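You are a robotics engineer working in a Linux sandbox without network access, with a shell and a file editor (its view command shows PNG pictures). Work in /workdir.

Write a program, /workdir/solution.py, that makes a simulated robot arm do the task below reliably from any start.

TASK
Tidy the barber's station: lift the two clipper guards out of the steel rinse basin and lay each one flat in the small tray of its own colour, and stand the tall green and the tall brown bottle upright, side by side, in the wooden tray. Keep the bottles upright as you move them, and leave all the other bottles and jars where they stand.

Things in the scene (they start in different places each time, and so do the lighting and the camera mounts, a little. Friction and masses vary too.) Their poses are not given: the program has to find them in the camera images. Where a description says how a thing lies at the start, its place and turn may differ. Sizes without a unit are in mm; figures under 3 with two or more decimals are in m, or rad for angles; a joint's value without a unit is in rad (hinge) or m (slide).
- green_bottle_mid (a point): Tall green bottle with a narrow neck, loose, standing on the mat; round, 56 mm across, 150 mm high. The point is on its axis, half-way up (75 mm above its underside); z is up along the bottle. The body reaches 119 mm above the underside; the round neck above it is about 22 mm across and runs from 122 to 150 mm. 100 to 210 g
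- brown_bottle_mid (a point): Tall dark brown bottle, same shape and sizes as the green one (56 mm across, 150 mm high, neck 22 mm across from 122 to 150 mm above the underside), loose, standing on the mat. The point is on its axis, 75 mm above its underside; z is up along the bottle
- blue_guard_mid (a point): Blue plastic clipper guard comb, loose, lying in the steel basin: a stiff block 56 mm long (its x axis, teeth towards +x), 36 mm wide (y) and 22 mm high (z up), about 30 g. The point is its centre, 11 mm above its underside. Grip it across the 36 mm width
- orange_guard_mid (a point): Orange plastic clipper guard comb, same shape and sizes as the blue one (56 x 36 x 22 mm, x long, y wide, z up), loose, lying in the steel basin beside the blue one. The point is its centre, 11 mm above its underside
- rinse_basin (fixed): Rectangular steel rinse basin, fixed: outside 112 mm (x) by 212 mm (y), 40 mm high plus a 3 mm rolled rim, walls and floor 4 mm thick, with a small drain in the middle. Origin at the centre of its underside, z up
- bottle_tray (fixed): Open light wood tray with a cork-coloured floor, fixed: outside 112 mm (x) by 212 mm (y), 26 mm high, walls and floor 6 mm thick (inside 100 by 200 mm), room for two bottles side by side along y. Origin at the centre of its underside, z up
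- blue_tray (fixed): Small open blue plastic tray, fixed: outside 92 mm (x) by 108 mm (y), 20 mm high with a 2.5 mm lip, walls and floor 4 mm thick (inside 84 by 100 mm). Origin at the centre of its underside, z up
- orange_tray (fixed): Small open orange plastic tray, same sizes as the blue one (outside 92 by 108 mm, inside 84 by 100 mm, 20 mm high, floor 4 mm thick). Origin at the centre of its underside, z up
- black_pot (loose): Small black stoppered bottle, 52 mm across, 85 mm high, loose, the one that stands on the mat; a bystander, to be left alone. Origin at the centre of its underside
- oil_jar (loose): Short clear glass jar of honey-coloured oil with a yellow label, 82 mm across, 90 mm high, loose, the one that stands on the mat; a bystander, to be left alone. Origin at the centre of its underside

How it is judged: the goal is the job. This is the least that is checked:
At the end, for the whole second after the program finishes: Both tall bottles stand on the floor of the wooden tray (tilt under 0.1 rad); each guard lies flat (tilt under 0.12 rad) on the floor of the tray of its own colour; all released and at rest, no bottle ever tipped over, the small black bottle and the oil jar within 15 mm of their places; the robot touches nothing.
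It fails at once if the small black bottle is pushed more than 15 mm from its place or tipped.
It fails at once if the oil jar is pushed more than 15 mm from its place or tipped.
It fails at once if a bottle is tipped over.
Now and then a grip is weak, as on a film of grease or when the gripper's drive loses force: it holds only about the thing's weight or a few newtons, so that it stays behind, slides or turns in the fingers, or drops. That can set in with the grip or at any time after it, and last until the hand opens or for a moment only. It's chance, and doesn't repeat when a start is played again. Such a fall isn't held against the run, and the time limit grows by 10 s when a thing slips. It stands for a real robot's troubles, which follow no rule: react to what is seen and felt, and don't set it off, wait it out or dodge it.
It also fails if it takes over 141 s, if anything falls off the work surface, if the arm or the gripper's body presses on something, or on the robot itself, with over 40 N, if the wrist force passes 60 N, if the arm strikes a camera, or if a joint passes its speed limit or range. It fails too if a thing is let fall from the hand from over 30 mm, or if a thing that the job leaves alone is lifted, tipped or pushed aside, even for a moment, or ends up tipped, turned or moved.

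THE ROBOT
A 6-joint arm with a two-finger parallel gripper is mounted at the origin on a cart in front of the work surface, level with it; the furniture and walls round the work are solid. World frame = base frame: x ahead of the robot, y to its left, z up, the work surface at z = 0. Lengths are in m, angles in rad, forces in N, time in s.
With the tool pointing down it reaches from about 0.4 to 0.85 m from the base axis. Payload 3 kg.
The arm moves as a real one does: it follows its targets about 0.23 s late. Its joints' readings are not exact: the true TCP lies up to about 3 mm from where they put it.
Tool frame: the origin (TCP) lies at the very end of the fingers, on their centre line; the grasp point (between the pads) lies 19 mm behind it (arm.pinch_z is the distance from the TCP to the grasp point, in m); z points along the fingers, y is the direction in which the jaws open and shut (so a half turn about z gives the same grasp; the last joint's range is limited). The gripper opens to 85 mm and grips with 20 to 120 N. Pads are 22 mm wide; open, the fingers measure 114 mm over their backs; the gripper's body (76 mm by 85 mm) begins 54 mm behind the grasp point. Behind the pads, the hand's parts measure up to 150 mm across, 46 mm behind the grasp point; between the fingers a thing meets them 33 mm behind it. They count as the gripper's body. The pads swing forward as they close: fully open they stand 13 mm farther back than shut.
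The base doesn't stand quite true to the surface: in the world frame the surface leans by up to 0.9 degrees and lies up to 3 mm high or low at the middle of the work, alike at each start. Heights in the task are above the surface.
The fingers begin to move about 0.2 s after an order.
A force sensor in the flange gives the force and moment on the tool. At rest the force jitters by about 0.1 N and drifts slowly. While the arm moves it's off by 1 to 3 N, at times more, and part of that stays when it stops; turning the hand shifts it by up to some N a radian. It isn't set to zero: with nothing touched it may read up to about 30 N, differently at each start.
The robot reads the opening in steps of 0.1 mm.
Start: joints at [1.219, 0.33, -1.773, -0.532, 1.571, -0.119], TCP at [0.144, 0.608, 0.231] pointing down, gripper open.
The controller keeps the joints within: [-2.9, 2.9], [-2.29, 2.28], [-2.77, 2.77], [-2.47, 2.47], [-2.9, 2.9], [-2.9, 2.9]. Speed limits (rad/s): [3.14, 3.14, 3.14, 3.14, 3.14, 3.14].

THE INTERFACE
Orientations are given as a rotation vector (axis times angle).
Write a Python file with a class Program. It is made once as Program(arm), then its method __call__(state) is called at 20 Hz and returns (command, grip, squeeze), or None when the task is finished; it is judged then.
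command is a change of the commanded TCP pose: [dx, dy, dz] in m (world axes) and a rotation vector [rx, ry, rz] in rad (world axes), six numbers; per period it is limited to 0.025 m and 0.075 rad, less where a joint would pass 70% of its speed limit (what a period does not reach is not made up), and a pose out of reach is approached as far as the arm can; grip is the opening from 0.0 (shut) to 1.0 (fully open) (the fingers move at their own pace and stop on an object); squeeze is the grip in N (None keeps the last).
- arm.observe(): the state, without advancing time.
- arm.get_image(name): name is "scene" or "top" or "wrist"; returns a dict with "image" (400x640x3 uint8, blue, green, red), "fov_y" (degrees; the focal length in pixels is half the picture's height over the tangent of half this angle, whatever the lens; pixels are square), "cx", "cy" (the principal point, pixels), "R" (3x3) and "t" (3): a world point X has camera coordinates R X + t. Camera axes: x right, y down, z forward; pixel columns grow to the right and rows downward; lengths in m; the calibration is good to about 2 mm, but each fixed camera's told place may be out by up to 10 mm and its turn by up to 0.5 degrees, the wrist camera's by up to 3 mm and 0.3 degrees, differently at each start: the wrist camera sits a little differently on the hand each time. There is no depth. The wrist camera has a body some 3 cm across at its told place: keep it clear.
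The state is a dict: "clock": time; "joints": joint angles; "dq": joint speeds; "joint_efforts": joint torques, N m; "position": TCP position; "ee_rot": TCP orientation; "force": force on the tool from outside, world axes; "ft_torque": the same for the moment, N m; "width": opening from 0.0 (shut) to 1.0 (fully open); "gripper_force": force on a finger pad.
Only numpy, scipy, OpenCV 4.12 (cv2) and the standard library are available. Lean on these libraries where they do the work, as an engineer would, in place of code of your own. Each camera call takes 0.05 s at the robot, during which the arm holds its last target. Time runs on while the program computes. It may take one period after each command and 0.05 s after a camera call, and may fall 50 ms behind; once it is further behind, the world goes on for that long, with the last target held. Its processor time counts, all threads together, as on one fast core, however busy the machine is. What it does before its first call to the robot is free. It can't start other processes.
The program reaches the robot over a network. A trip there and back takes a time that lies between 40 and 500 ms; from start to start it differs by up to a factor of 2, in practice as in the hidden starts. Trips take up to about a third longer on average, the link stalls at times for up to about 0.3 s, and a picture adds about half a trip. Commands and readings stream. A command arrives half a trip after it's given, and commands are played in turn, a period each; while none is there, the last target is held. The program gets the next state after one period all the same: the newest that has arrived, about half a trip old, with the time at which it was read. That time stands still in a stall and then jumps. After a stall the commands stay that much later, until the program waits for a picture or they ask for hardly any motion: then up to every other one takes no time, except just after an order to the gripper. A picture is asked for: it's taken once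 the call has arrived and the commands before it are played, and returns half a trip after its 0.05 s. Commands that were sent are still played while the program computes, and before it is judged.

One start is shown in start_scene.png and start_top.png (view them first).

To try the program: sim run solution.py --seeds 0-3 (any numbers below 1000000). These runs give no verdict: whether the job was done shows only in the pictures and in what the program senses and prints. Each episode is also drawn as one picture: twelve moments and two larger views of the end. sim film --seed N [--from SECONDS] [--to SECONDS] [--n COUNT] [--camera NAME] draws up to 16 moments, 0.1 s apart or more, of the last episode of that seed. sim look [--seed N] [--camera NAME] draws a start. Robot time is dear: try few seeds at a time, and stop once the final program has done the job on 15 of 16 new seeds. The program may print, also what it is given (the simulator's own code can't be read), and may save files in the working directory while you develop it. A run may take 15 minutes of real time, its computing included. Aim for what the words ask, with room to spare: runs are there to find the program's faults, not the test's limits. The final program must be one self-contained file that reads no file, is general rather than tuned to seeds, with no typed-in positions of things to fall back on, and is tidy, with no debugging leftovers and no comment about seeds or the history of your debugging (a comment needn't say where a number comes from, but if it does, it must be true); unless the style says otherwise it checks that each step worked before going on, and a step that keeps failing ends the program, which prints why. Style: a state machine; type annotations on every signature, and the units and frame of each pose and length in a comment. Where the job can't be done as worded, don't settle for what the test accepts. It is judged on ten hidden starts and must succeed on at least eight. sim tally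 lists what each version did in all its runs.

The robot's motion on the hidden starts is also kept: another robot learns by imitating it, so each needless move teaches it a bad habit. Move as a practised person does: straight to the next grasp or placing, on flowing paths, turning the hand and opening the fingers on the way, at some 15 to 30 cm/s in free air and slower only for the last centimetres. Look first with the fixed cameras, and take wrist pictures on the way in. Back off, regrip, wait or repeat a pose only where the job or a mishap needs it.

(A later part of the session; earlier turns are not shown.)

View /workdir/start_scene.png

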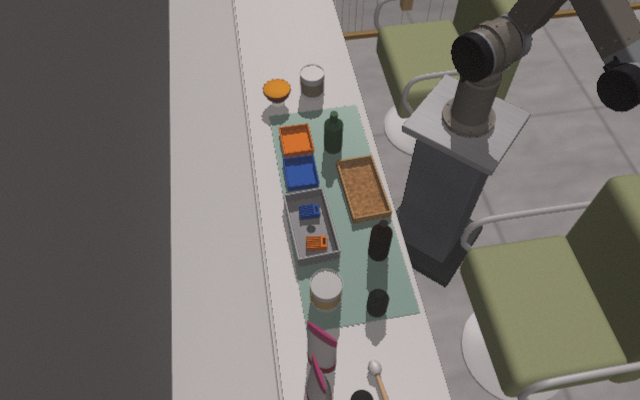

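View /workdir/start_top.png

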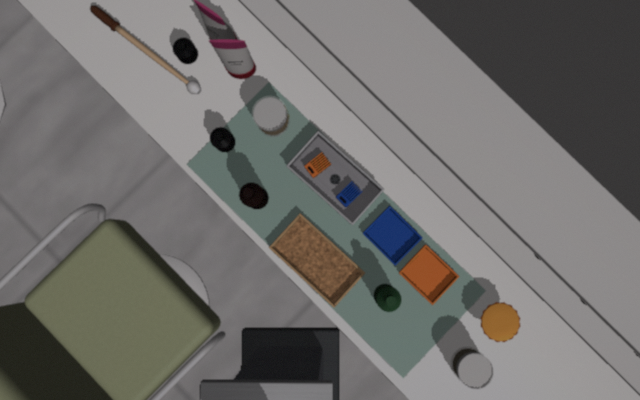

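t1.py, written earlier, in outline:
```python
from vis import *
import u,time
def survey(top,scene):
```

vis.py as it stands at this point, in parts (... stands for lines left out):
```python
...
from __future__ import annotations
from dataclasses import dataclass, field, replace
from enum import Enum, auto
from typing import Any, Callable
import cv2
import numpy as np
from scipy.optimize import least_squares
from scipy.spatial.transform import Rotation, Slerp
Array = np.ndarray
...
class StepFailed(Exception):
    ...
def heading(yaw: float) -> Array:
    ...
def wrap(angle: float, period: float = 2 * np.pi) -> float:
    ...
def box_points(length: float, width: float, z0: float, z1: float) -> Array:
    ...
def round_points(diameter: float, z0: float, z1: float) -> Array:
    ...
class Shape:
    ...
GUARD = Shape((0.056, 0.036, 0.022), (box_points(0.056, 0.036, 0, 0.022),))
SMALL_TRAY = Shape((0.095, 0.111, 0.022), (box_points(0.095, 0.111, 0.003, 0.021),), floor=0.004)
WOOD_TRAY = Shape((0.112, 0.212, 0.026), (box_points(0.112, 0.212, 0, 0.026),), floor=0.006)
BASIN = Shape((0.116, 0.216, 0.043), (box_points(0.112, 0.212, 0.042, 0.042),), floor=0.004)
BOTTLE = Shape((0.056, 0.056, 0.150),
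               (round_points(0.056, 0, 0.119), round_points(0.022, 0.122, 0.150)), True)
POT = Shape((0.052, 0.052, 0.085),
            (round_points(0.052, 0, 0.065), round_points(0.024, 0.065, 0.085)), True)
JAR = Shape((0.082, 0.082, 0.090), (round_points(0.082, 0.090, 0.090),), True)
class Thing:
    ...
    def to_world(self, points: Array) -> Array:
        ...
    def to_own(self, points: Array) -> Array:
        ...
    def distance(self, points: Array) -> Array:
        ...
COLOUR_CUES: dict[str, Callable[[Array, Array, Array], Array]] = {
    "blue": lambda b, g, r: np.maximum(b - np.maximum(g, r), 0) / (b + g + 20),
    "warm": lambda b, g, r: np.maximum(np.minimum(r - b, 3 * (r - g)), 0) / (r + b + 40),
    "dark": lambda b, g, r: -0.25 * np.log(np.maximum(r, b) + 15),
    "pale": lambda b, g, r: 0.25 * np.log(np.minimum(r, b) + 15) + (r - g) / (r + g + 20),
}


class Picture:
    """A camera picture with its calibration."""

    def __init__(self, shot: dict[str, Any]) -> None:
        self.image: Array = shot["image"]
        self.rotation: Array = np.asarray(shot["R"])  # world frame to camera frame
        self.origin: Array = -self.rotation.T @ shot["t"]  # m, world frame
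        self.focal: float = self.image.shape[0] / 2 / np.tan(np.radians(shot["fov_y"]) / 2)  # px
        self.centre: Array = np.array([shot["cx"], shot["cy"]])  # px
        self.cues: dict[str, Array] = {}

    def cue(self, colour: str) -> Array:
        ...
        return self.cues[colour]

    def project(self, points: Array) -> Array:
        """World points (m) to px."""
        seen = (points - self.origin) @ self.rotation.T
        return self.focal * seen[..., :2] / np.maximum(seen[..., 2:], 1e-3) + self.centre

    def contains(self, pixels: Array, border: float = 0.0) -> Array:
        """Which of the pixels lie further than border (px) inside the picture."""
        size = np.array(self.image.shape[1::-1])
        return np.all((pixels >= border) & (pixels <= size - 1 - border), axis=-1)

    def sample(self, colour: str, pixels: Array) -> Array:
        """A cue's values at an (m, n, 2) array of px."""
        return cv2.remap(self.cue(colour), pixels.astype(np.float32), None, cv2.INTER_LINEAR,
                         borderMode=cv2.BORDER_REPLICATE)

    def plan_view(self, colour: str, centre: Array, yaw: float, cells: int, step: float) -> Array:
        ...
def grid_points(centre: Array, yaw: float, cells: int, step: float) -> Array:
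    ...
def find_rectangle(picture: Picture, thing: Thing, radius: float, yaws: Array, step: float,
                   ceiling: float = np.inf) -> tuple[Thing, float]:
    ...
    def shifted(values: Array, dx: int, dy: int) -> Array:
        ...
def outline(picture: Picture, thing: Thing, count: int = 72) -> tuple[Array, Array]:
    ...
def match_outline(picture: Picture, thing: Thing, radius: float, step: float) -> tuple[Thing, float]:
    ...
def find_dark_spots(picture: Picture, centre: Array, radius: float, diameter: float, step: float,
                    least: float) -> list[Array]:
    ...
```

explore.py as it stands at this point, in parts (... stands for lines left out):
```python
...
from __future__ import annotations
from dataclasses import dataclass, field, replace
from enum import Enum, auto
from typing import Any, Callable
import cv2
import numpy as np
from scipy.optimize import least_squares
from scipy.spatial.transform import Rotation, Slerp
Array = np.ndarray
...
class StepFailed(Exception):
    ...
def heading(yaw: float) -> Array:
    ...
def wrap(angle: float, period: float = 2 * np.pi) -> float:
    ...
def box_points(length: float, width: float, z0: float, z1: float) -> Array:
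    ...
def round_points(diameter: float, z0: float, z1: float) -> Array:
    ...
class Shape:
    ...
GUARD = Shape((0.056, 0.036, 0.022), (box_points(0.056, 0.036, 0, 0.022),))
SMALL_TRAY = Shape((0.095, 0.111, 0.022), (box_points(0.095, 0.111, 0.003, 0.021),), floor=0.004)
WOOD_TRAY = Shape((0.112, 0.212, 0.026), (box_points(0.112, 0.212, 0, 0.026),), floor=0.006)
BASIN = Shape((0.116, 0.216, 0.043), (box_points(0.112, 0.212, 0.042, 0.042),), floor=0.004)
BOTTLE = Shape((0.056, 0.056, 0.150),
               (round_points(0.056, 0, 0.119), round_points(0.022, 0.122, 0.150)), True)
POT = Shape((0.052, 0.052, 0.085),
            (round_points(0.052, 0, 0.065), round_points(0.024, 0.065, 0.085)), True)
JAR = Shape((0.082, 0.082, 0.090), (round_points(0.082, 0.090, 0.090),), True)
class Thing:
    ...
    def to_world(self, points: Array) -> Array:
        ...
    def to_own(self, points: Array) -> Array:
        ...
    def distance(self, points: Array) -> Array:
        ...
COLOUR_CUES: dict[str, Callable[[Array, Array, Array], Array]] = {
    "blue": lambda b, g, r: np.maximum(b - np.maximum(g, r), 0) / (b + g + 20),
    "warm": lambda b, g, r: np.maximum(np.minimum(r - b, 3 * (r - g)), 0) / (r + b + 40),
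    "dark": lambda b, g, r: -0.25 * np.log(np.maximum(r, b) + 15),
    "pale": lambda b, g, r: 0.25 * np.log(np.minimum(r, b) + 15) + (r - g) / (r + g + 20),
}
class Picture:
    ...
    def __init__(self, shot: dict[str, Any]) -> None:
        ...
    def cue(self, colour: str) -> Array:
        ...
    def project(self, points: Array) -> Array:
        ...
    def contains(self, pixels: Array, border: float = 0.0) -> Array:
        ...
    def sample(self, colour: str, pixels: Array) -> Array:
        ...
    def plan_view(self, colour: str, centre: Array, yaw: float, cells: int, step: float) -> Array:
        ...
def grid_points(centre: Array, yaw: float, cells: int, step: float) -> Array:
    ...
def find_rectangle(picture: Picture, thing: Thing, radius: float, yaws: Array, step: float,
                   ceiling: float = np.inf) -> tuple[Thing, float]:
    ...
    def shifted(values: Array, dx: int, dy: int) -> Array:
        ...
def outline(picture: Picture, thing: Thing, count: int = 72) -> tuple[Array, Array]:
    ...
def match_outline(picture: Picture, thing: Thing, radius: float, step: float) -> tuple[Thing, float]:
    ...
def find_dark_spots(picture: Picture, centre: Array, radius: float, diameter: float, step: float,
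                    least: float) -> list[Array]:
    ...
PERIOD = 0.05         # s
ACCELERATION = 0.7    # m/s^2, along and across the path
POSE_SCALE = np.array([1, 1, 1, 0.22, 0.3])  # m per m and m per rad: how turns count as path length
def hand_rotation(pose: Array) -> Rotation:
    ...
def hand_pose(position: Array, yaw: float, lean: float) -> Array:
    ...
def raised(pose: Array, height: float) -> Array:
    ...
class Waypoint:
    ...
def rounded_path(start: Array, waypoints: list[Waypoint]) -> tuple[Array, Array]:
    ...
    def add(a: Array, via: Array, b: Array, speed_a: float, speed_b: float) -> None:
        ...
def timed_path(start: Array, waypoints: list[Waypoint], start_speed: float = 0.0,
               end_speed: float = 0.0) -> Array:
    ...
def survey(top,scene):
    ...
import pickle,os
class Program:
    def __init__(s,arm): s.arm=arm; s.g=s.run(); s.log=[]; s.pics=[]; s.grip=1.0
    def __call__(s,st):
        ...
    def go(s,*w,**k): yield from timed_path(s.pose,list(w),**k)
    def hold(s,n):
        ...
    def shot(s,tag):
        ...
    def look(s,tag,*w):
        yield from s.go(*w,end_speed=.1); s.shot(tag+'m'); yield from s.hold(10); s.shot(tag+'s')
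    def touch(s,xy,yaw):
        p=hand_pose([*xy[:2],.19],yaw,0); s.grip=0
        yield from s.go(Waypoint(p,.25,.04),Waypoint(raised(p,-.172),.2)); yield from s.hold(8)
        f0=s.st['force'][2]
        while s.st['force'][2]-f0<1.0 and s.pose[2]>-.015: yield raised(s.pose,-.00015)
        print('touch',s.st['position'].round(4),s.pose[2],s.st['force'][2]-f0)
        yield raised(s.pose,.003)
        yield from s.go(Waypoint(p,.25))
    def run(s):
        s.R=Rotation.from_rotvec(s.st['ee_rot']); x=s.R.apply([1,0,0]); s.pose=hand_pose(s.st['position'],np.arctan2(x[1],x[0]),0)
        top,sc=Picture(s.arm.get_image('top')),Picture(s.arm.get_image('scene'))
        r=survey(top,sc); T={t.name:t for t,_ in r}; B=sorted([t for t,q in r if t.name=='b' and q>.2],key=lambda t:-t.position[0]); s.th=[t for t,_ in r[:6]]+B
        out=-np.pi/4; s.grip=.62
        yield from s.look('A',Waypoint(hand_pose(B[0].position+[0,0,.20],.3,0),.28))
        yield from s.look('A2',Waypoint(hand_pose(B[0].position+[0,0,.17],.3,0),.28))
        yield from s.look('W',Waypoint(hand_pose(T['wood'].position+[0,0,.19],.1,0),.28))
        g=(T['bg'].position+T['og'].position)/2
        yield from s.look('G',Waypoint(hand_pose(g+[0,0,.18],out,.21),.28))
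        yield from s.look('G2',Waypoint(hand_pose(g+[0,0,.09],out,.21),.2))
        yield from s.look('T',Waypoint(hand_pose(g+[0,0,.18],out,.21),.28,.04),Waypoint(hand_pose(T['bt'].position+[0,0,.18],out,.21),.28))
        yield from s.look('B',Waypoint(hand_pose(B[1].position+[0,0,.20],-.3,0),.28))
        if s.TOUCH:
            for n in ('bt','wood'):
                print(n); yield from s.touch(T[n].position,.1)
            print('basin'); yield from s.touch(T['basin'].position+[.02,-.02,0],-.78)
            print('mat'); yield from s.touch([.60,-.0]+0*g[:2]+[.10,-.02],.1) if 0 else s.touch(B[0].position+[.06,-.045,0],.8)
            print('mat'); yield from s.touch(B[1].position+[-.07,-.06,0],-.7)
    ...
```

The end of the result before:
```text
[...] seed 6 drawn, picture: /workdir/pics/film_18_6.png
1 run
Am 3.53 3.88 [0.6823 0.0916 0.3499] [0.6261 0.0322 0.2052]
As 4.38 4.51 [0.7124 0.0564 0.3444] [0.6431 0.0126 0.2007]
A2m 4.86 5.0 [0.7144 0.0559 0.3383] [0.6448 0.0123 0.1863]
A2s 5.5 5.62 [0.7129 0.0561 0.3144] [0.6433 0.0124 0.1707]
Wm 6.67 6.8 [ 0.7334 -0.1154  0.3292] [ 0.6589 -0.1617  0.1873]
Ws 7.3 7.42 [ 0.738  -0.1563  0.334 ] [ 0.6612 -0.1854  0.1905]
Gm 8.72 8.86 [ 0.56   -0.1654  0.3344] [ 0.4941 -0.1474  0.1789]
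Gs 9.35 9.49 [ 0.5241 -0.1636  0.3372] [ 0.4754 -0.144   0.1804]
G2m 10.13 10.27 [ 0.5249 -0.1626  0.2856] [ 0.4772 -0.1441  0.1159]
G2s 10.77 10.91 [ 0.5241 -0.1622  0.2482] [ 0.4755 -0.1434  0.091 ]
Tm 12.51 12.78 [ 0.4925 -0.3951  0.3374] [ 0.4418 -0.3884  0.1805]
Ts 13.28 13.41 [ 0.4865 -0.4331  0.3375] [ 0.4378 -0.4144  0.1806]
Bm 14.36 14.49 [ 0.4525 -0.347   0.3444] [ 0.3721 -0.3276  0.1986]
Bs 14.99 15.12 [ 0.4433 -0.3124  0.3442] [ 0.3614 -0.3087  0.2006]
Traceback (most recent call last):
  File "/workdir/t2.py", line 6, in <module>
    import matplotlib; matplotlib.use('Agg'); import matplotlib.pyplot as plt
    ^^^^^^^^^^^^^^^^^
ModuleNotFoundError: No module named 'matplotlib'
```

```bash
cd /workdir; cat > t3.py <<'E'
import pickle,numpy as np
log,pics,th=pickle.load(open(f'd/e0.pk','rb'))
for i,(s,p,g) in enumerate(log):
    if (s['position'][2]<.03 and i%3==0) or i<40 and i%2==0: print(round(s['clock'],2),(s['position']*1000).round(1),(p[:3]*1000).round(1),s['force'].round(1),round(s['width'],3),round(s['gripper_force'],1))
E
python3 t3.py
```

View /workdir/a.png

```text
0.0 [144.  607.9 230.7] [144.8 607.  230.7] [-3.7 10.4  1.1] 1.0 0.0
0.43 [144.  607.9 230.7] [148.8 602.2 230.4] [-3.8 10.7  1.1] 1.0 0.0
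0.53 [144.  607.9 230.7] [157.3 592.1 229.9] [-3.8 10.6  1. ] 1.0 0.0
0.64 [144.4 606.4 230.8] [170.1 576.9 229.1] [-5.  10.9  1.3] 0.922 0.0
0.73 [148.6 601.3 230.7] [186.6 557.1 228.1] [-4.7 11.5  2.2] 0.776 0.0
0.84 [158.4 590.5 230.3] [203.7 536.7 227.1] [-4.9 10.9  1.5] 0.622 0.0
0.94 [171.1 576.  229.6] [220.8 516.3 226. ] [-4.3 11.9 -0.3] 0.62 0.0
0.95 [172.3 574.7 229.6] [237.9 495.8 225. ] [-5.  11.9  0.7] 0.62 0.0
0.95 [172.3 574.7 229.6] [255.1 475.4 223.9] [-5.  11.9  0.7] 0.62 0.0
1.23 [206.4 534.5 227.7] [272.2 455.  222.8] [-2.8  9.8  1. ] 0.62 0.0
1.33 [210.8 528.7 227.3] [289.3 434.5 221.8] [-3.6 11.2  2.1] 0.62 0.0
1.43 [219.9 517.9 226.6] [306.4 414.1 220.7] [-4.6 11.3  0.9] 0.62 0.0
1.54 [234.7 500.8 225.8] [323.5 393.7 219.7] [-3.  10.2  1.4] 0.62 0.0
1.63 [249.1 484.  225. ] [340.6 373.3 218.6] [-4.5 10.1  0.5] 0.62 0.0
1.73 [265.6 464.6 224. ] [357.8 352.8 217.6] [-4.  10.5  1.9] 0.62 0.0
1.83 [282.5 444.6 223. ] [374.9 332.4 216.5] [-4.3 10.2  1.1] 0.62 0.0
1.93 [299.5 424.3 221.9] [392.  312.  215.5] [-3.9 10.7  0.1] 0.62 0.0
2.02 [315.2 405.7 221. ] [409.1 291.5 214.4] [-3.5 10.2  1. ] 0.62 0.0
2.13 [333.7 383.6 219.8] [426.2 271.1 213.4] [-3.6 11.   1.1] 0.62 0.0
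2.23 [350.7 363.3 218.8] [443.4 250.7 212.3] [-3.1  9.8  0.4] 0.62 0.0
17.23 [ 440.4 -413.4   22.8] [ 437.6 -414.8   18. ] [-3.1  7.8  1.4] 0.0 0.0
17.38 [ 438.8 -414.2   19.8] [ 437.6 -414.8   17.7] [-1.8  7.9  1.9] 0.0 0.0
17.52 [ 438.1 -414.5   19. ] [ 437.6 -414.8   17.3] [-2.   7.5  1.3] 0.0 0.0
17.68 [ 437.8 -414.7   18.4] [ 437.6 -414.8   16.8] [-2.5  7.6  0.9] 0.0 0.0
17.82 [ 437.8 -414.7   17.9] [ 437.6 -414.8   16.4] [-1.9  7.5  1.1] 0.0 0.0
17.98 [ 437.7 -414.6   17.4] [ 437.6 -414.8   15.9] [-2.2  7.6  1.1] 0.0 0.0
18.12 [ 437.7 -414.6   16.9] [ 437.6 -414.8   15.4] [-2.2  7.6  1.2] 0.0 0.0
18.27 [ 437.6 -414.6   16.5] [ 437.6 -414.8   15. ] [-2.5  7.9  1.6] 0.0 0.0
18.43 [ 437.6 -414.5   15.9] [ 437.6 -414.8   21.5] [-2.3  7.9  1.8] 0.0 0.0
18.57 [ 437.6 -414.5   15.9] [ 437.6 -414.8   39.7] [-2.3  7.5  1.8] 0.0 0.0
18.73 [ 437.7 -414.7   21.1] [ 437.6 -414.8   72.9] [-2.3  7.5  0.6] 0.0 0.0
22.32 [ 662.3 -185.5   22.2] [ 661.1 -185.7   17.7] [-3.5  8.   1.7] 0.0 0.0
22.48 [ 661.8 -185.3   19.8] [ 661.1 -185.7   17.3] [-2.2  7.4  1.3] 0.0 0.0
22.62 [ 661.6 -185.2   18.8] [ 661.1 -185.7   16.8] [-2.7  7.7  0.7] 0.0 0.0
22.77 [ 661.4 -185.2   18.2] [ 661.1 -185.7   16.4] [-2.4  7.8  0.9] 0.0 0.0
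22.93 [ 661.4 -185.2   17.6] [ 661.1 -185.7   15.9] [-2.6  7.8  1.5] 0.0 0.0
23.07 [ 661.3 -185.2   17.1] [ 661.1 -185.7   15.4] [-2.4  7.2  1.7] 0.0 0.0
23.23 [ 661.3 -185.1   16.6] [ 661.1 -185.7   18.2] [-2.3  7.1  2.4] 0.0 0.0
23.38 [ 661.2 -185.1   16.1] [ 661.1 -185.7   26. ] [-2.4  6.9  2.1] 0.0 0.0
23.52 [ 661.2 -185.1   16.1] [ 661.1 -185.7   49.3] [-2.7  7.   1.8] 0.0 0.0
23.67 [ 660.9 -185.    20.7] [ 661.1 -185.7   85.4] [-2.6  7.   0.2] 0.0 0.0
26.83 [ 503.9 -162.7   24.6] [ 501.2 -163.6   18. ] [-4.4  5.5  1.9] 0.0 0.0
26.98 [ 502.7 -163.1   20.9] [ 501.2 -163.6   17.6] [-3.1  5.2  1.1] 0.0 0.0
27.12 [ 501.8 -163.3   19.3] [ 501.2 -163.6   17.1] [-3.3  4.7  1.4] 0.0 0.0
27.27 [ 501.5 -163.4   18.4] [ 501.2 -163.6   16.7] [-3.   5.4  2.1] 0.0 0.0
27.43 [ 501.4 -163.5   17.8] [ 501.2 -163.6   16.2] [-3.2  5.2  1.8] 0.0 0.0
27.58 [ 501.3 -163.4   17.3] [ 501.2 -163.6   15.8] [-3.   5.5  1.9] 0.0 0.0
27.73 [ 501.3 -163.4   16.8] [ 501.2 -163.6   15.3] [-3.5  5.5  1.9] 0.0 0.0
27.88 [ 501.2 -163.4   16.3] [ 501.2 -163.6   14.8] [-3.8  5.4  1.7] 0.0 0.0
28.02 [ 501.1 -163.3   15.8] [ 501.2 -163.6   14.4] [-3.3  5.2  1.7] 0.0 0.0
28.18 [ 501.  -163.3   15.3] [ 501.2 -163.6   13.9] [-3.6  4.9  2.2] 0.0 0.0
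28.33 [ 500.9 -163.2   14.8] [ 501.2 -163.6   13.5] [-3.3  5.6  1.8] 0.0 0.0
28.48 [ 500.9 -163.2   14.3] [ 501.2 -163.6   13. ] [-3.   5.2  1.2] 0.0 0.0
28.62 [ 500.8 -163.2   13.8] [ 501.2 -163.6   12.6] [-3.2  4.7  1.2] 0.0 0.0
28.77 [ 500.7 -163.1   13.3] [ 501.2 -163.6   12.1] [-3.1  4.8  1.1] 0.0 0.0
28.93 [ 500.6 -163.1   12.8] [ 501.2 -163.6   11.7] [-3.9  5.   1. ] 0.0 0.0
29.08 [ 500.5 -163.    12.3] [ 501.2 -163.6   11.2] [-3.9  4.6  1.1] 0.0 0.0
29.23 [ 500.4 -163.    11.8] [ 501.2 -163.6   10.8] [-3.2  4.2  1.6] 0.0 0.0
29.37 [ 500.3 -163.    11.3] [ 501.2 -163.6   10.3] [-3.9  5.1  1.5] 0.0 0.0
29.53 [ 501.1 -163.3   11.3] [ 501.2 -163.6    9.9] [-3.4  5.1  1.3] 0.0 0.0
29.68 [ 501.3 -163.4   10.9] [ 501.2 -163.6    9.4] [-3.3  5.2  1.1] 0.0 0.0
29.82 [ 501.3 -163.4   10.5] [ 501.2 -163.6    9. ] [-3.5  5.   1.7] 0.0 0.0
29.98 [ 501.3 -163.4   10.1] [ 501.2 -163.6    8.5] [-3.7  5.7  2.2] 0.0 0.0
30.12 [ 501.4 -163.4    9.7] [ 501.2 -163.6    8.1] [-3.9  5.6  1.8] 0.0 0.0
30.27 [ 501.4 -163.5    9.2] [ 501.2 -163.6    7.6] [-3.8  4.9  2.1] 0.0 0.0
30.43 [ 501.4 -163.4    8.8] [ 501.2 -163.6   10.3] [-4.3  5.2  3.2] 0.0 0.7
30.57 [ 501.5 -163.5    8.7] [ 501.2 -163.6   17.9] [-15.   10.6  15.8] 0.0 7.0
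30.73 [ 501.7 -163.6    9. ] [ 501.2 -163.6   40.5] [-2.5  5.4  1. ] 0.0 0.0
30.84 [ 502.3 -163.9   14.4] [ 501.2 -163.6   75.7] [-3.2  5.3 -0.5] 0.0 0.0
34.77 [705.2 -35.6  26.7] [703.1 -32.7  18. ] [-2.6  8.8  0.5] 0.0 0.0
34.92 [704.1 -33.9  21.4] [703.1 -32.7  17.6] [-3.   9.4  1.5] 0.0 0.0
35.08 [703.6 -33.2  19.5] [703.1 -32.7  20.3] [-2.6  9.1  2. ] 0.0 0.0
35.23 [703.3 -32.9  18.6] [703.1 -32.7  27.9] [-2.8  9.4  1.3] 0.0 0.0
35.38 [703.  -32.8  18.3] [703.1 -32.7  50.9] [-2.5  9.7  1.5] 0.0 0.0
35.53 [702.7 -32.5  27.3] [703.1 -32.7  86.6] [-3.   9.1 -0.6] 0.0 0.0
40.33 [ 291.8 -368.8   22.7] [ 291.1 -368.7   17.6] [-3.7  5.   1. ] 0.0 0.0
40.48 [ 291.3 -368.1   19.8] [ 291.1 -368.7   17.1] [-3.7  5.5  1.4] 0.0 0.0
40.62 [ 291.  -367.8   18.4] [ 291.1 -368.7   16.7] [-3.2  5.7  1.7] 0.0 0.0
40.75 [ 290.8 -367.6   17.6] [ 291.1 -368.7   16.2] [-3.4  5.3  1.1] 0.0 0.0
40.92 [ 290.7 -367.5   16.9] [ 291.1 -368.7   15.8] [-3.6  5.5  0.9] 0.0 0.0
41.08 [ 290.7 -367.4   16.4] [ 291.1 -368.7   15.3] [-3.5  5.3  0.9] 0.0 0.0
41.23 [ 291.  -368.    16.3] [ 291.1 -368.7   14.8] [-2.8  4.6  1.6] 0.0 0.0
41.38 [ 291.2 -368.3   16. ] [ 291.1 -368.7   14.4] [-2.9  4.8  1.5] 0.0 0.0
41.53 [ 291.3 -368.4   15.6] [ 291.1 -368.7   13.9] [-3.6  5.   1.3] 0.0 0.0
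41.68 [ 291.3 -368.4   15.1] [ 291.1 -368.7   13.5] [-3.5  4.8  1.8] 0.0 0.0
41.83 [ 291.3 -368.4   14.7] [ 291.1 -368.7   13. ] [-3.3  5.4  1.6] 0.0 0.0
41.98 [ 291.3 -368.5   14.3] [ 291.1 -368.7   12.6] [-3.5  5.7  1.3] 0.0 0.0
42.12 [ 291.3 -368.5   13.8] [ 291.1 -368.7   12.1] [-3.9  5.7  1.6] 0.0 0.0
42.27 [ 291.3 -368.5   13.4] [ 291.1 -368.7   11.7] [-3.7  5.6  1.4] 0.0 0.0
42.42 [ 291.3 -368.5   12.9] [ 291.1 -368.7   11.2] [-3.4  5.9  1.4] 0.0 0.0
42.58 [ 291.3 -368.5   12.5] [ 291.1 -368.7   10.8] [-2.9  5.5  1. ] 0.0 0.0
42.73 [ 291.3 -368.5   12. ] [ 291.1 -368.7   10.3] [-2.5  5.1  1.2] 0.0 0.0
42.88 [ 291.3 -368.5   11.6] [ 291.1 -368.7    9.9] [-2.9  5.2  1.5] 0.0 0.0
43.02 [ 291.3 -368.5   11.1] [ 291.1 -368.7    9.4] [-2.8  4.8  2. ] 0.0 0.0
43.17 [ 291.3 -368.5   10.7] [ 291.1 -368.7    9. ] [-2.6  5.3  1.7] 0.0 0.0
43.33 [ 291.3 -368.5   10.2] [ 291.1 -368.7    8.5] [-2.7  5.2  2.1] 0.0 0.0
43.48 [ 291.3 -368.5    9.8] [ 291.1 -368.7    8.1] [-2.5  5.1  2.1] 0.0 0.0
43.59 [ 291.3 -368.5    9.4] [ 291.1 -368.7    7.6] [-2.8  5.3  1.5] 0.0 0.0
43.77 [ 291.3 -368.5    8.9] [ 291.1 -368.7    7.2] [-2.8  5.5  1.9] 0.0 0.0
43.93 [ 291.3 -368.5    8.6] [ 291.1 -368.7    6.7] [-3.   5.9  1.9] 0.0 0.0
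44.08 [ 291.3 -368.5    8.3] [ 291.1 -368.7    6.3] [-2.6  5.1  0.9] 0.0 0.0
44.23 [ 291.3 -368.5    7.9] [ 291.1 -368.7    5.8] [-2.9  6.   1.5] 0.0 0.0
44.38 [ 291.3 -368.5    7.5] [ 291.1 -368.7   10. ] [-6.   8.5  7. ] -0.0 3.1
44.53 [ 291.3 -368.7    7.4] [ 291.1 -368.7   22.3] [-12.7  21.6  26. ] -0.0 12.4
44.67 [ 291.4 -368.7    7.4] [ 291.1 -368.7   50.2] [-17.8  28.1  34.2] -0.0 16.4
44.83 [ 291.7 -369.2    9.4] [ 291.1 -368.7   87.1] [-3.2  5.4  0.1] 0.0 0.0
44.98 [ 292.7 -371.1   21.2] [ 291.1 -368.7  123.9] [-3.7  5.4  0. ] 0.0 0.0
```

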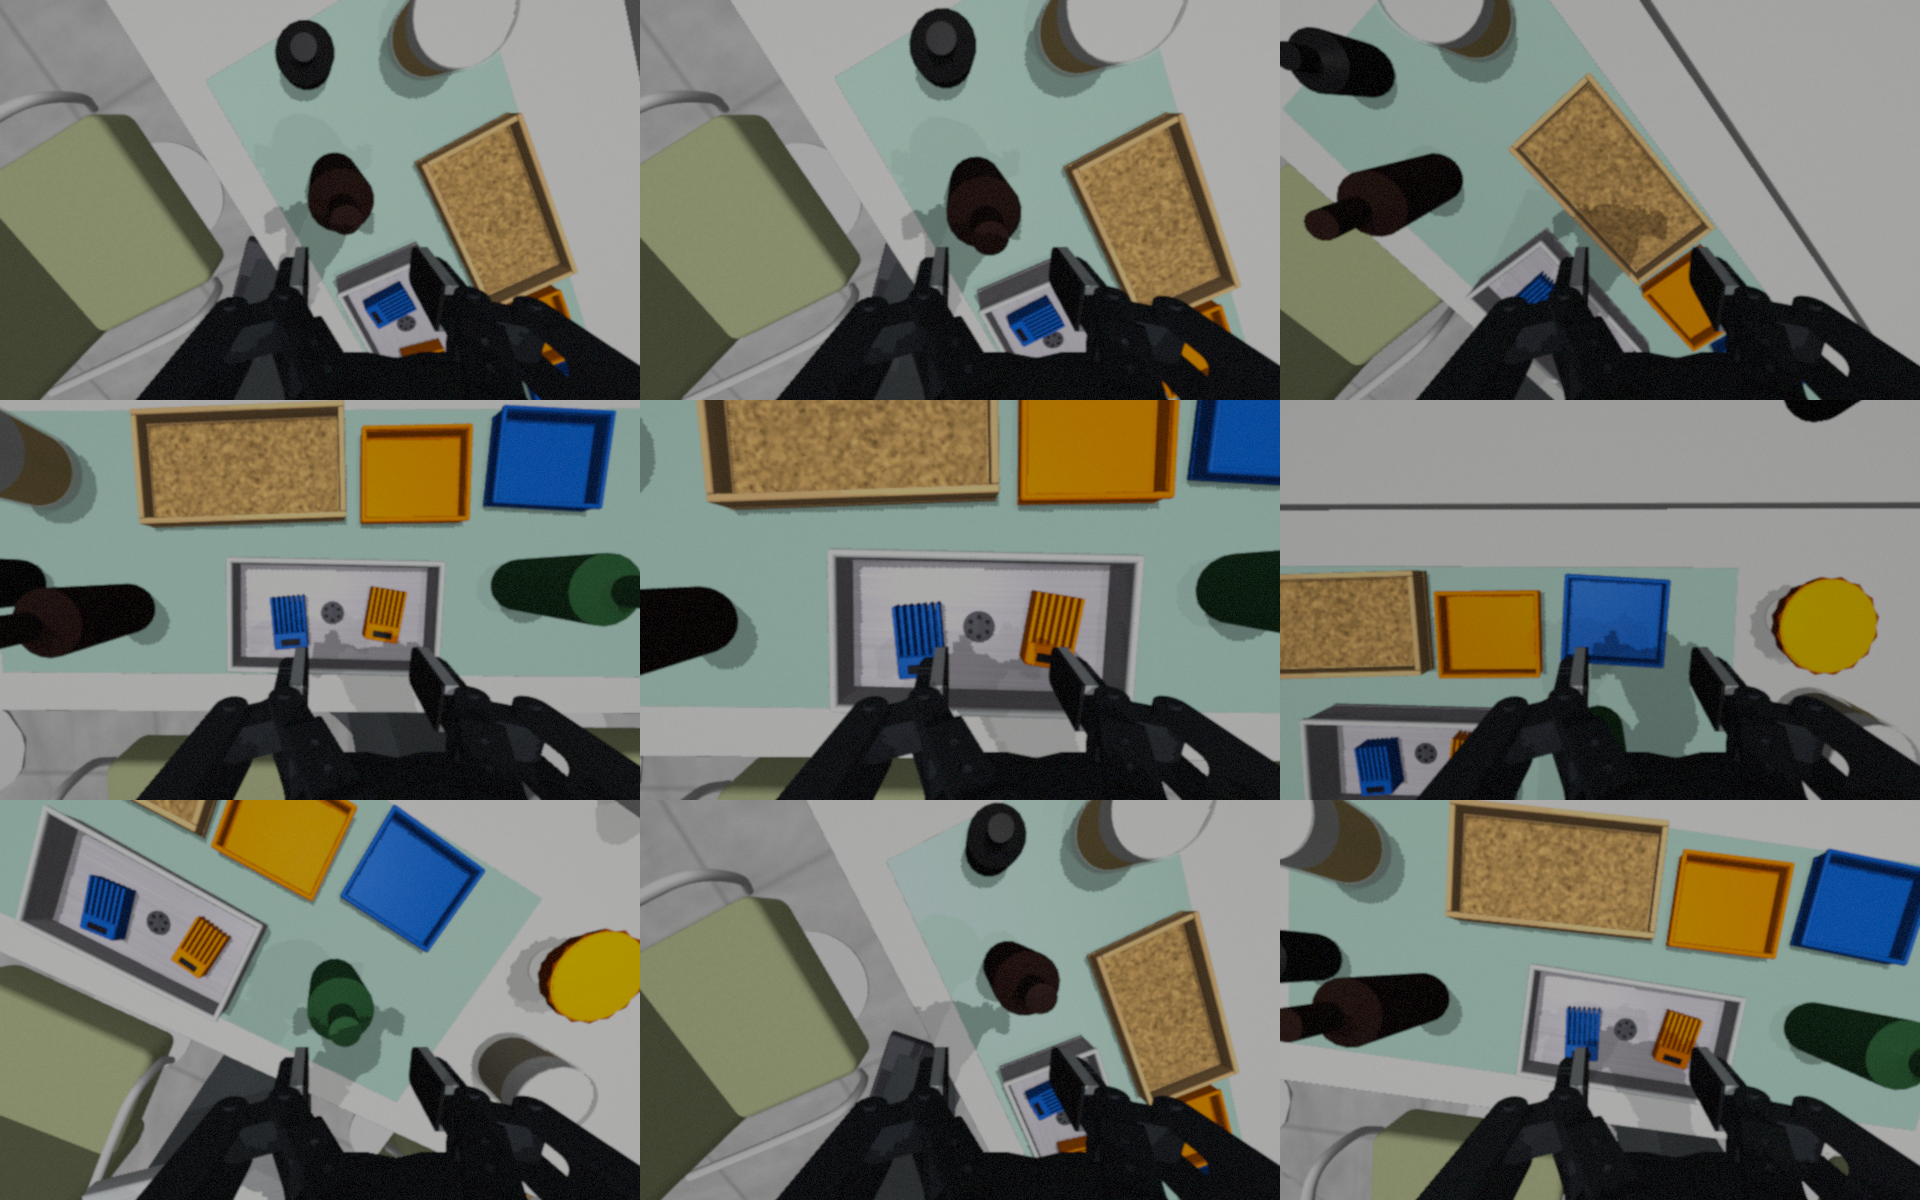

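```bash
cd /workdir; cat >> vis.py <<'E'


def fit_outline(picture: Picture, thing: Thing, search: float, free_height: bool = False) -> tuple[Thing, float]:
    """The thing's pose fitted to the picture's edges, starting up to search (m) off.

    Also returns the share of the whole silhouette that then lies on an edge.
    """
    scale = picture.focal / np.linalg.norm(thing.position - picture.origin)  # px per m
    axes = [0, 1] + [2] * free_height + [3] * (not thing.shape.is_round)  # of x, y, z, yaw
    units = np.array([0.001, 0.001, 0.001, 0.02])  # m, m, m, rad

    def moved(start: Thing, change: Array) -> Thing:
        full = np.zeros(4)
        full[axes] = change * units[axes]
        return replace(start, position=start.position + full[:3], yaw=start.yaw + full[3])

    share = 0.0
    for reach in (max(search * scale, 3.0), max(search * scale / 2, 3.0), 3.0):  # px
        points, normals = outline(picture, thing)
        pixels = picture.project(thing.to_world(points))
        offsets, strength = find_edges(picture, thing.colour, pixels, normals, reach)
        usable = picture.shows(pixels) & (strength > MIN_EDGE)
        if usable.sum() < 12:
            return thing, 0.0
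        slopes = np.column_stack([
            ((picture.project(moved(thing, step).to_world(points)) - pixels) * normals).sum(axis=1)
            for step in np.eye(len(axes))])[usable]
        offsets = offsets[usable]
        change = least_squares(lambda x: np.concatenate([slopes @ x - offsets, 0.1 * x]), np.zeros(len(axes)),
                               jac=lambda x: np.vstack([slopes, 0.1 * np.eye(len(axes))]),
                               loss="cauchy", f_scale=reach / 3, ftol=1e-3).x
        thing = moved(thing, change)
        share = float((np.abs(slopes @ change - offsets) < 2.0).sum() / len(points))
    return thing, share


MIN_EDGE = 0.012

def find_edges(picture: Picture, colour: str, pixels: Array, normals: Array, reach: float) -> tuple[Array, Array]:
    """How far (px, up to reach) along each normal the cue falls most steeply, and its fall per px there."""
    ticks = np.arange(-reach - 1, reach + 1.01, 0.5)
    tangents = normals[:, ::-1] * [1, -1]
    lines = pixels[:, None] + ticks[:, None] * normals[:, None]
    strips = np.concatenate([lines + side * tangents[:, None] for side in (-1.5, 0, 1.5)]).astype(np.float32)
    cue = picture.sample(colour, strips).reshape(3, len(pixels), -1).mean(axis=0)
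    levels = cv2.remap(picture.image, strips, None, cv2.INTER_LINEAR).reshape(3, *cue.shape, 3).mean(axis=0)
    fall = (cue[:, :-4] - cue[:, 4:]) / 2
    steepest = fall.argmax(axis=1)
    # The cues are not linear in the light, so the edge itself is placed by the colour levels.
    nearby = np.abs(np.arange(fall.shape[1]) - steepest[:, None]) <= 4
    contrast = np.linalg.norm(levels[:, :-4] - levels[:, 4:], axis=2) ** 4 * nearby + 1e-9
    return contrast @ ticks[2:-2] / contrast.sum(axis=1), fall.max(axis=1)
E
python3 - <<'E'
s=open('vis.py').read()
a=s.index('    def contains('); b=s.index('    def sample(')
s=s[:a]+'''    def shows(self, pixels: Array) -> Array:
        """Which of the (n, 2) px lie inside the picture and are not hidden by the hand."""
        inside = np.all((pixels >= 4) & (pixels <= np.array(self.image.shape[1::-1]) - 5), axis=1)
        if not self.on_wrist:
            return inside
        return inside & (pixels[:, 1] < np.interp(pixels[:, 0], *HAND_SKYLINE.T))

'''+s[b:]
s=s.replace("shot: dict[str, Any]) -> None:\n","shot: dict[str, Any], on_wrist: bool = False) -> None:\n        self.on_wrist = on_wrist\n")
s=s.replace("class Picture:","HAND_SKYLINE = np.array([[120, 400], [210, 285], [265, 238], [455, 238], [560, 295], [640, 340]])  # px\n\n\nclass Picture:")
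open('vis.py','w').write(s)
E
cat > t4.py <<'E'
from vis import *
from t1 import draw
import pickle,time,u
log,pics,th=pickle.load(open('d/e0.pk','rb'))
S=dict(wood=(WOOD_TRAY,'warm'),bt=(SMALL_TRAY,'blue'),ot=(SMALL_TRAY,'warm'),bg=(GUARD,'blue'),og=(GUARD,'warm'),basin=(BASIN,'pale'),b=(BOTTLE,'dark'))
res={};ims={}
for tag,shot,st,t in pics:
    p=Picture(shot,True); im=cv2.resize(p.image,None,fx=3,fy=3,interpolation=cv2.INTER_CUBIC)
    for i,(n,pos,yaw) in enumerate(th):
        T=Thing(n,*S[n],pos+[0,0,.004],yaw)
        if p.shows(p.project(T.to_world(outline(p,T)[0]))).mean()<.7: continue
        t0=time.process_time()
        T,q=match_outline(p,T,.03,.003)
        a,s=fit_outline(p,T,.008); dt=time.process_time()-t0; b,s2=fit_outline(p,a,.004,True)
        res.setdefault(n+str(i),[]).append(f'{tag:4s} {(a.position*1e3).round(1)} {np.degrees(a.yaw):.1f} {s:.2f} | {(b.position*1e3).round(1)} {s2:.2f} {q:.2f} {dt:.3f}')
        draw(im,p,a,3)
    ims[tag]=im
for k,v in res.items(): print(k);print('\n'.join(v))
cv2.imwrite('a.png',ims['Bs'][:900]);cv2.imwrite('b.png',ims['G2s'][300:1000,400:1700])
c=pics[11][1]
for uu in (20,320,620):
    col=c['image'][90:125,uu].sum(1); P=u.back(c,uu,90+col.argmin(),.006); print((P[0]+P[1])/2**.5,(P[0]-P[1])/2**.5)
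d=u.load(6)
E
python3 t4.py
```

View /workdir/a.png

View /workdir/b.png

```text
wood0
Am   [ 658.1 -187.3    4. ] 137.3 0.76 | [ 657.8 -186.4    5.4] 0.76 0.14 0.036
As   [ 657.7 -187.2    4. ] 137.2 0.72 | [ 657.5 -186.6    5.1] 0.72 0.12 0.023
A2m  [ 657.7 -187.2    4. ] 137.2 0.71 | [ 657.5 -186.4    5.4] 0.71 0.13 0.031
A2s  [ 658.1 -187.2    4. ] 137.2 0.67 | [ 657.8 -186.3    5.6] 0.71 0.13 0.028
Wm   [ 657.2 -185.5    4. ] 136.9 0.74 | [ 657.2 -185.5    5.3] 0.74 0.13 0.030
Ws   [ 656.9 -185.4    4. ] 136.8 0.75 | [ 656.8 -185.6    5.6] 0.75 0.17 0.033
Gm   [ 656.5 -187.4    4. ] 136.5 0.86 | [ 656.7 -187.4    3.3] 0.86 0.14 0.033
Gs   [ 655.4 -186.5    4. ] 137.0 0.82 | [ 655.6 -186.6    3.6] 0.82 0.16 0.019
b6
Am   [647.5  16.9   4. ] 0.0 0.44 | [645.8  10.3 -17.3] 0.92 0.12 0.027
As   [644.9  12.9   4. ] 0.0 0.57 | [643.7  11.8 -17.5] 0.94 0.13 0.021
A2m  [645.  13.   4.] 0.0 0.57 | [643.7  11.8 -16.5] 0.86 0.13 0.021
Wm   [645.2  16.    4. ] 0.0 0.70 | [644.4  17.4   1.4] 0.77 0.15 0.019
Ws   [644.9  16.5   4. ] 0.0 0.72 | [644.   18.4   1.1] 0.73 0.15 0.031
Gm   [646.2  15.7   4. ] 0.0 0.63 | [647.7  18.8  -3.4] 0.68 0.16 0.021
Gs   [646.1  15.6   4. ] 0.0 0.57 | [647.5  17.5  -1.1] 0.62 0.14 0.024
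bt1
Gm   [ 435.8 -416.3    4. ] 132.0 0.71 | [ 436.  -415.7    4.9] 0.71 0.15 0.021
Gs   [ 434.2 -417.7    4. ] 132.1 0.81 | [ 435.8 -414.     7.8] 0.97 0.21 0.023
Tm   [ 435.5 -411.4    4. ] 131.5 0.71 | [ 435.7 -410.8    8.5] 0.69 0.24 0.026
Bm   [ 436.9 -411.4    4. ] 131.7 1.00 | [ 436.8 -410.4    8.6] 1.00 0.22 0.036
Bs   [ 437.5 -412.6    4. ] 131.8 1.00 | [ 437.5 -412.3    4.8] 1.00 0.21 0.032
ot2
Gm   [ 521.8 -308.2    4. ] 135.7 1.00 | [ 521.7 -308.8    2.7] 1.00 0.66 0.013
Gs   [ 522.2 -308.1    4. ] 135.7 1.00 | [ 522.2 -309.3    1.6] 1.00 0.67 0.013
Tm   [ 522.2 -303.2    4. ] 135.7 0.83 | [ 522.5 -302.8    2.5] 0.83 0.65 0.018
Ts   [ 521.6 -302.2    4. ] 135.5 0.79 | [ 522.2 -300.9    1.2] 0.79 0.61 0.028
Bm   [ 523.5 -303.4    4. ] 135.6 1.00 | [ 523.8 -303.2    3.1] 1.00 0.58 0.029
og4
Gs   [ 438.5 -183.3    4. ] 126.2 0.78 | [ 436.3 -184.4   -5.9] 0.82 0.56 0.015
Bm   [ 440.4 -177.6    4. ] 124.3 1.00 | [ 439.9 -171.    -8.1] 1.00 0.49 0.016
Bs   [ 441.1 -178.1    4. ] 124.4 1.00 | [ 441.1 -173.    -8.1] 1.00 0.48 0.023
b7
Gs   [ 353.8 -313.3    4. ] 0.0 0.59 | [ 356.  -311.4    9.4] 0.57 0.16 0.019
Bs   [ 356.8 -307.8    4. ] 0.0 0.58 | [ 356.1 -307.5  -11. ] 0.85 0.17 0.035
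bg3
Tm   [506.3 -97.5   4. ] 139.4 1.00 | [506.4 -88.2  -6.6] 1.00 0.18 0.011
Ts   [506.2 -96.    4. ] 139.6 0.88 | [506.5 -86.5  -5.8] 0.99 0.18 0.021
Bm   [508.1 -99.6   4. ] 140.1 1.00 | [510.  -90.6  -7.9] 1.00 0.21 0.012
Bs   [ 508.4 -100.6    4. ] 139.1 1.00 | [510.5 -94.   -5.6] 1.00 0.19 0.015
basin5
Bm   [ 496.4 -157.1    4. ] 133.3 0.46 | [ 495.7 -160.4    7.5] 0.53 0.01 0.032
Bs   [ 453.1 -112.     4. ] 134.4 0.46 | [ 452.8 -115.     7.4] 0.53 0.02 0.031
0.3624832016775573 0.7216939500437208
0.032745504623585275 0.721501753055108
-0.2977230401628115 0.7234567984178939
```

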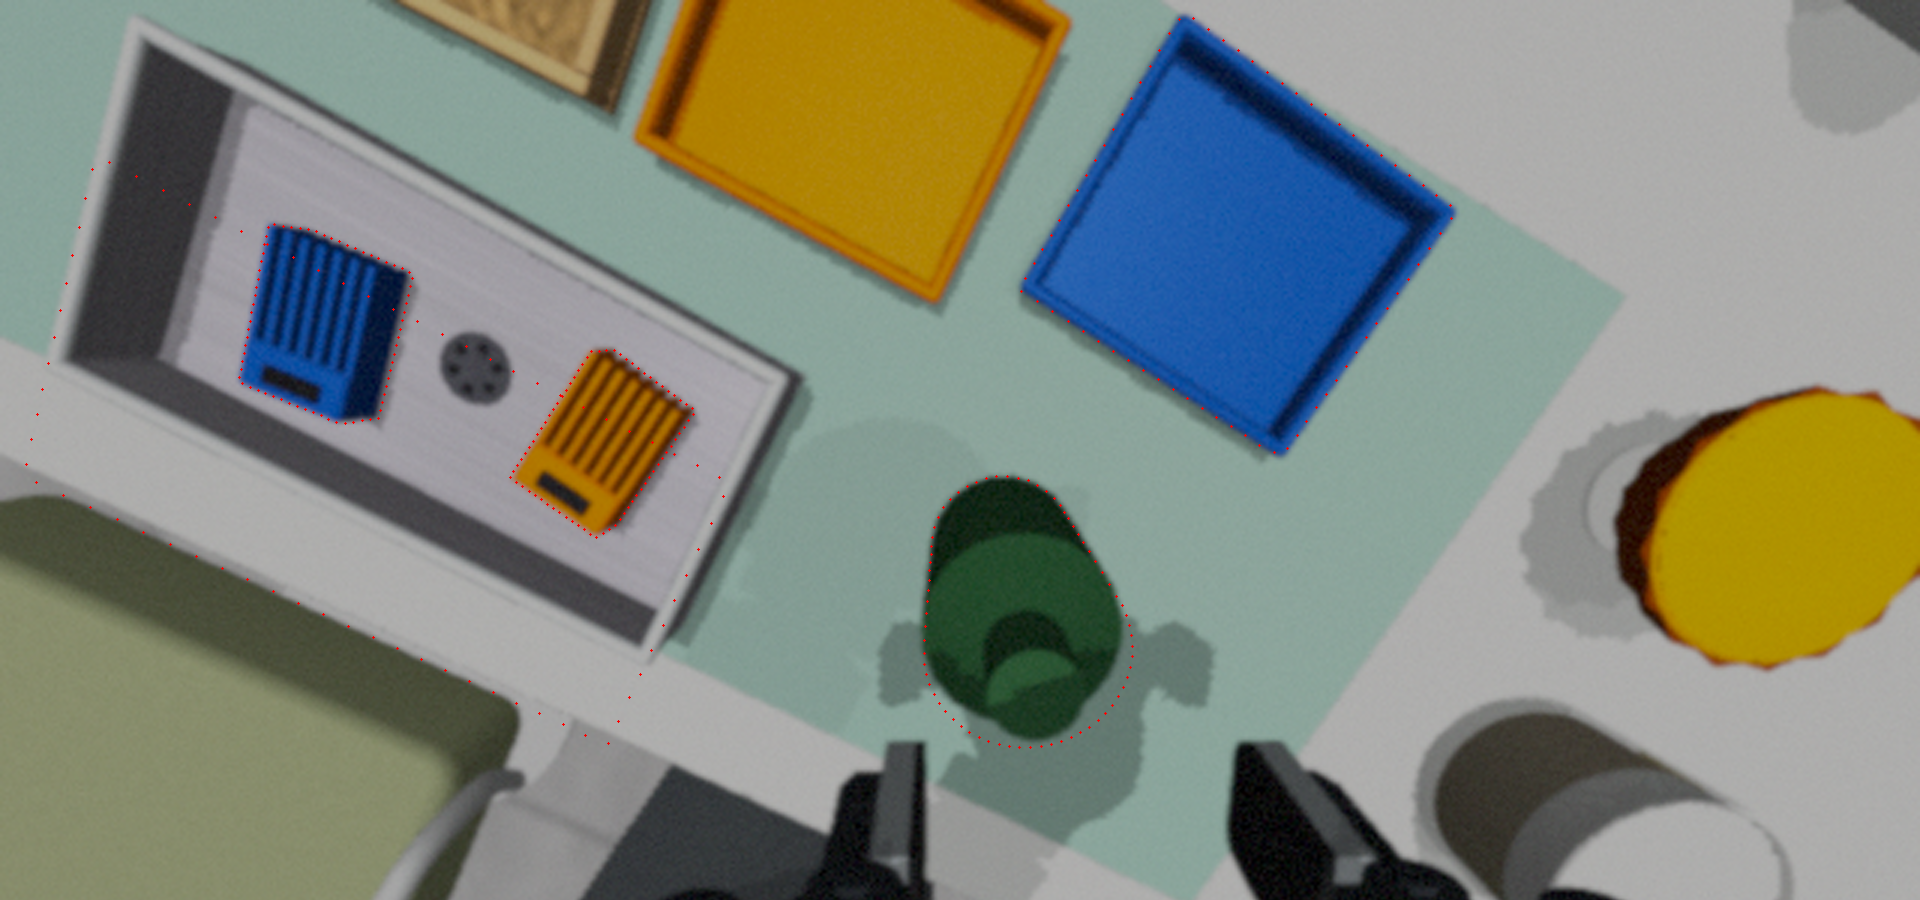

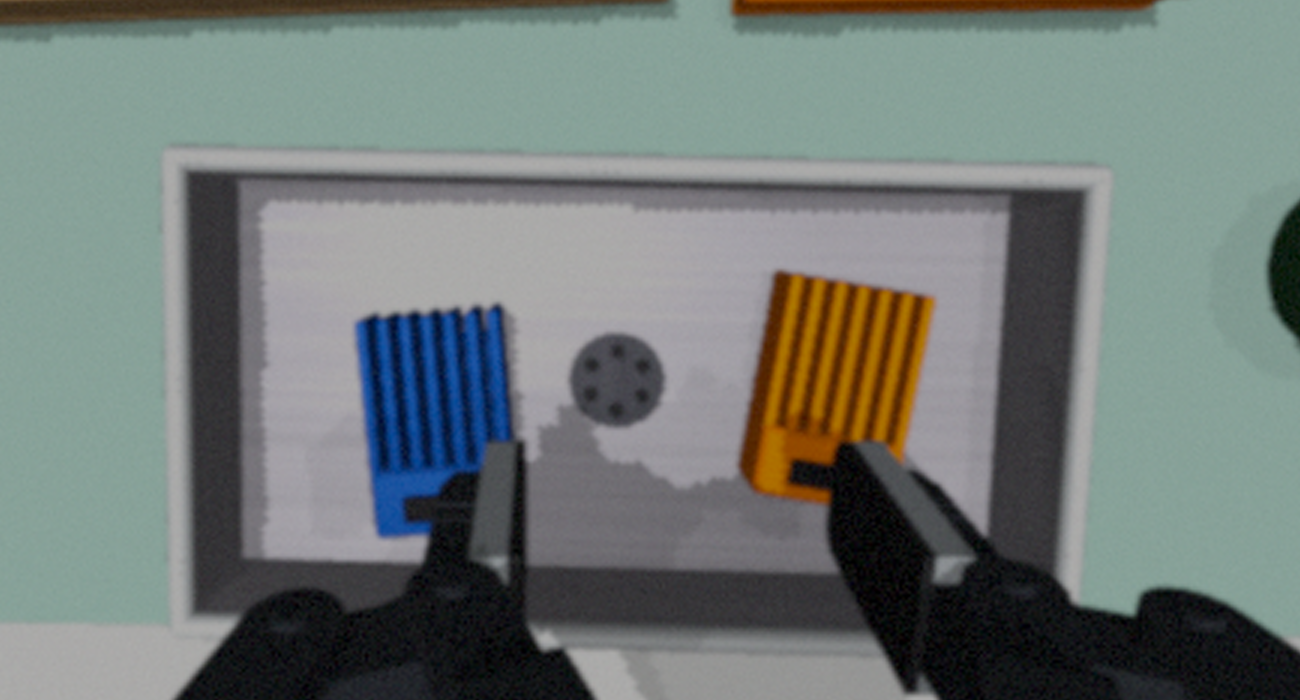

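```bash
cd /workdir; cat > t5.py <<'E'
from vis import *
from t1 import draw
import pickle,time,u
log,pics,th=pickle.load(open('d/e0.pk','rb'))
P=[Picture(p[1],True) for p in pics]
def bundle(mk,p0,col,pos,yaw,label):
    x=np.r_[pos,yaw,p0]
    for reach in (8,5,3,3):
        obs=[]
        for p in P:
            T=Thing('',mk(x[4:]),col,x[:3],x[3]); pts,n=outline(p,T); px=p.project(T.to_world(pts)); ok=p.shows(px)
            if ok.mean()<.5: continue
            o,s=find_edges(p,col,px,n,reach); ok&=s>.012
            # express points as affine combos of model points
            obs.append((p,pts[ok],n[ok],(px+o[:,None]*n)[ok]))
        sh0=mk(x[4:]); V0=np.vstack(sh0.parts)
        W=[]
        for p,pts,n,q in obs:
            w=np.zeros((len(pts),len(V0)))
            for k,pt in enumerate(pts):
                a=V0-pt; d=np.linalg.norm(a,axis=1)+1e-12; c=(a/d[:,None])@(a/d[:,None]).T+1e-3*(d[:,None]+d); i,j=np.unravel_index(c.argmin(),c.shape)
                w[k,i]+=d[j]/(d[i]+d[j]); w[k,j]+=d[i]/(d[i]+d[j])
            W.append(w)
        def f(y):
            T=Thing('',mk(y[4:]),col,y[:3],y[3]); V=T.to_world(np.vstack(T.shape.parts))
            return np.concatenate([((p.project(w@V)-q)*n).sum(1) for (p,_,n,q),w in zip(obs,W)]+[(y-x)*30])
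        r=least_squares(f,x,loss='cauchy',x_scale=.001); x=r.x
    print(label,(x[:3]*1e3).round(1),np.degrees(x[3]).round(1),(x[4:]*1e3).round(1),len(obs),np.median(np.abs(r.fun)).round(2))
bot=lambda q:Shape((.056,.056,.15),(np.vstack([round_points(q[0],0,q[1]),round_points(q[2],.119,.119)[:36]]),round_points(q[3],.119,.15)),True)
bundle(bot,[.056,.1,.035,.022],'dark',[.644,.014,.003],0,'brown')
bundle(bot,[.056,.1,.035,.022],'dark',[.356,-.309,.006],0,'green')
tr=lambda q:Shape((0,0,0),(np.vstack([box_points(.092,.108,0,0)[:4],box_points(q[0],q[1],.021,.021)[:4]]),))
bundle(tr,[.095,.111],'warm',[.522,-.305,.006],2.368+np.pi/2*0,'ot')
bundle(tr,[.095,.111],'blue',[.436,-.412,.006],2.30,'bt')
bx=lambda q:Shape((0,0,0),(box_points(q[0],q[1],0,q[2]),))
bundle(bx,[.112,.212,.026],'warm',[.657,-.186,.006],2.39,'wood')
bundle(bx,[.056,.036,.022],'warm',[.44,-.18,.009],2.17,'og')
bundle(bx,[.056,.036,.022],'blue',[.507,-.1,.009],2.43,'bg')
bundle(lambda q:Shape((0,0,0),(round_points(q[0],0,0)[:36],),True),[.023],'dark',[.478,-.143,.009],0,'drain')
bundle(lambda q:Shape((0,0,0),(box_points(q[0],q[1],.041,.041)[:4],)),[.102,.202],'dark',[.478,-.143,.005],2.35,'basin')
E
python3 t5.py
```

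```text
brown [646.4  14.1   6.5] 5.0 [ 55.  103.7  28.1  19.9] 8 0.73
green [ 360.3 -307.8   17.5] 2.6 [54.6 99.6 22.3 17.2] 3 0.21
ot [ 522.1 -304.7   11.4] 135.6 [ 93.  106.8] 8 0.44
bt [ 437.2 -410.4   12.6] 131.8 [ 92.9 109.3] 6 0.38
wood [ 656.4 -185.9    5.7] 136.7 [112.  213.   26.6] 12 0.51
og [ 441.2 -182.3   19. ] 125.3 [55.4 35.5 13.3] 5 0.3
bg [ 506.4 -105.8   14.8] 139.4 [54.6 35.2 17.8] 8 0.36
drain [ 479.6 -144.3   13.4] 0.2 [25.2] 8 0.21
basin [ 480.  -144.4    8.5] 133.7 [105.2 202. ] 6 0.18
```

```bash
cd /workdir; python3 - <<'E'
s=open('explore.py').read()
a=s.index("    def touch("); b=s.index("    def run(")
s=s[:a]+'''    def touch(s,xy,yaw,floor):
        p=hand_pose([*xy[:2],.18],yaw,0); s.grip=0
        z=.0048-.011*(xy[1]+.163)+floor+.004
        yield from s.go(Waypoint(p,.28,.04),Waypoint(raised(p,z+.015-.18),.25,.005),Waypoint(raised(p,z-.18),.03)); yield from s.hold(8)
        f0=s.st['force'][2]
        while s.st['force'][2]-f0<3 and s.st['gripper_force']<.4 and s.pose[2]>-.015: yield raised(s.pose,-.0001)
        print('touch',s.st['position'].round(4),'surface',round(s.st['position'][2]-floor,4),s.pose[2],s.st['force'][2]-f0)
        yield raised(s.pose,.008)
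        yield from s.go(Waypoint(p,.28),start_speed=.15,end_speed=.1)
'''+s[b:s.index("        out=-np.pi/4")]+'''        s.grip=0
        yield from s.touch(B[0].position+[.085,-.05,0],.8,0)
        yield from s.touch((T['bg'].position+T['og'].position)/2+[.02,-.02,0],.3,.004)
        yield from s.touch(T['wood'].position,.1,.006)
        yield from s.touch(T['ot'].position,.1,.004)
        yield from s.touch(B[1].position+[-.07,-.06,0],-.7,0)
'''
open('explore2.py','w').write(s)
E
sim run explore2.py --seeds 0
```

```text
seed 0: ran (34.83 s, 0.08 s of it while the program computed)
  peaks (forces smoothed over 0.04 s; joint_speed as a share of its limit): {'wrist_N': 28.44, 'joint_speed': 0.39}
  printed:
    touch [ 0.7386 -0.0329  0.0026] surface 0.0026 0.0013722466410830965 2.6138684830319896
    touch [ 0.7017 -0.1688  0.0078] surface 0.0038 0.006366926577085906 0.4865871146471292
    touch [ 0.4969 -0.1175  0.0105] surface 0.0045 0.009507246641083128 2.06800596604541
    touch [ 0.5307 -0.3016  0.0097] surface 0.0057 0.008925201763498557 1.3577684458877393
    touch [ 0.3045 -0.349   0.0073] surface 0.0073 0.005848246641083122 0.9454315059988385
seed 0 drawn, picture: /workdir/pics/film_19_0.png
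1 run
```

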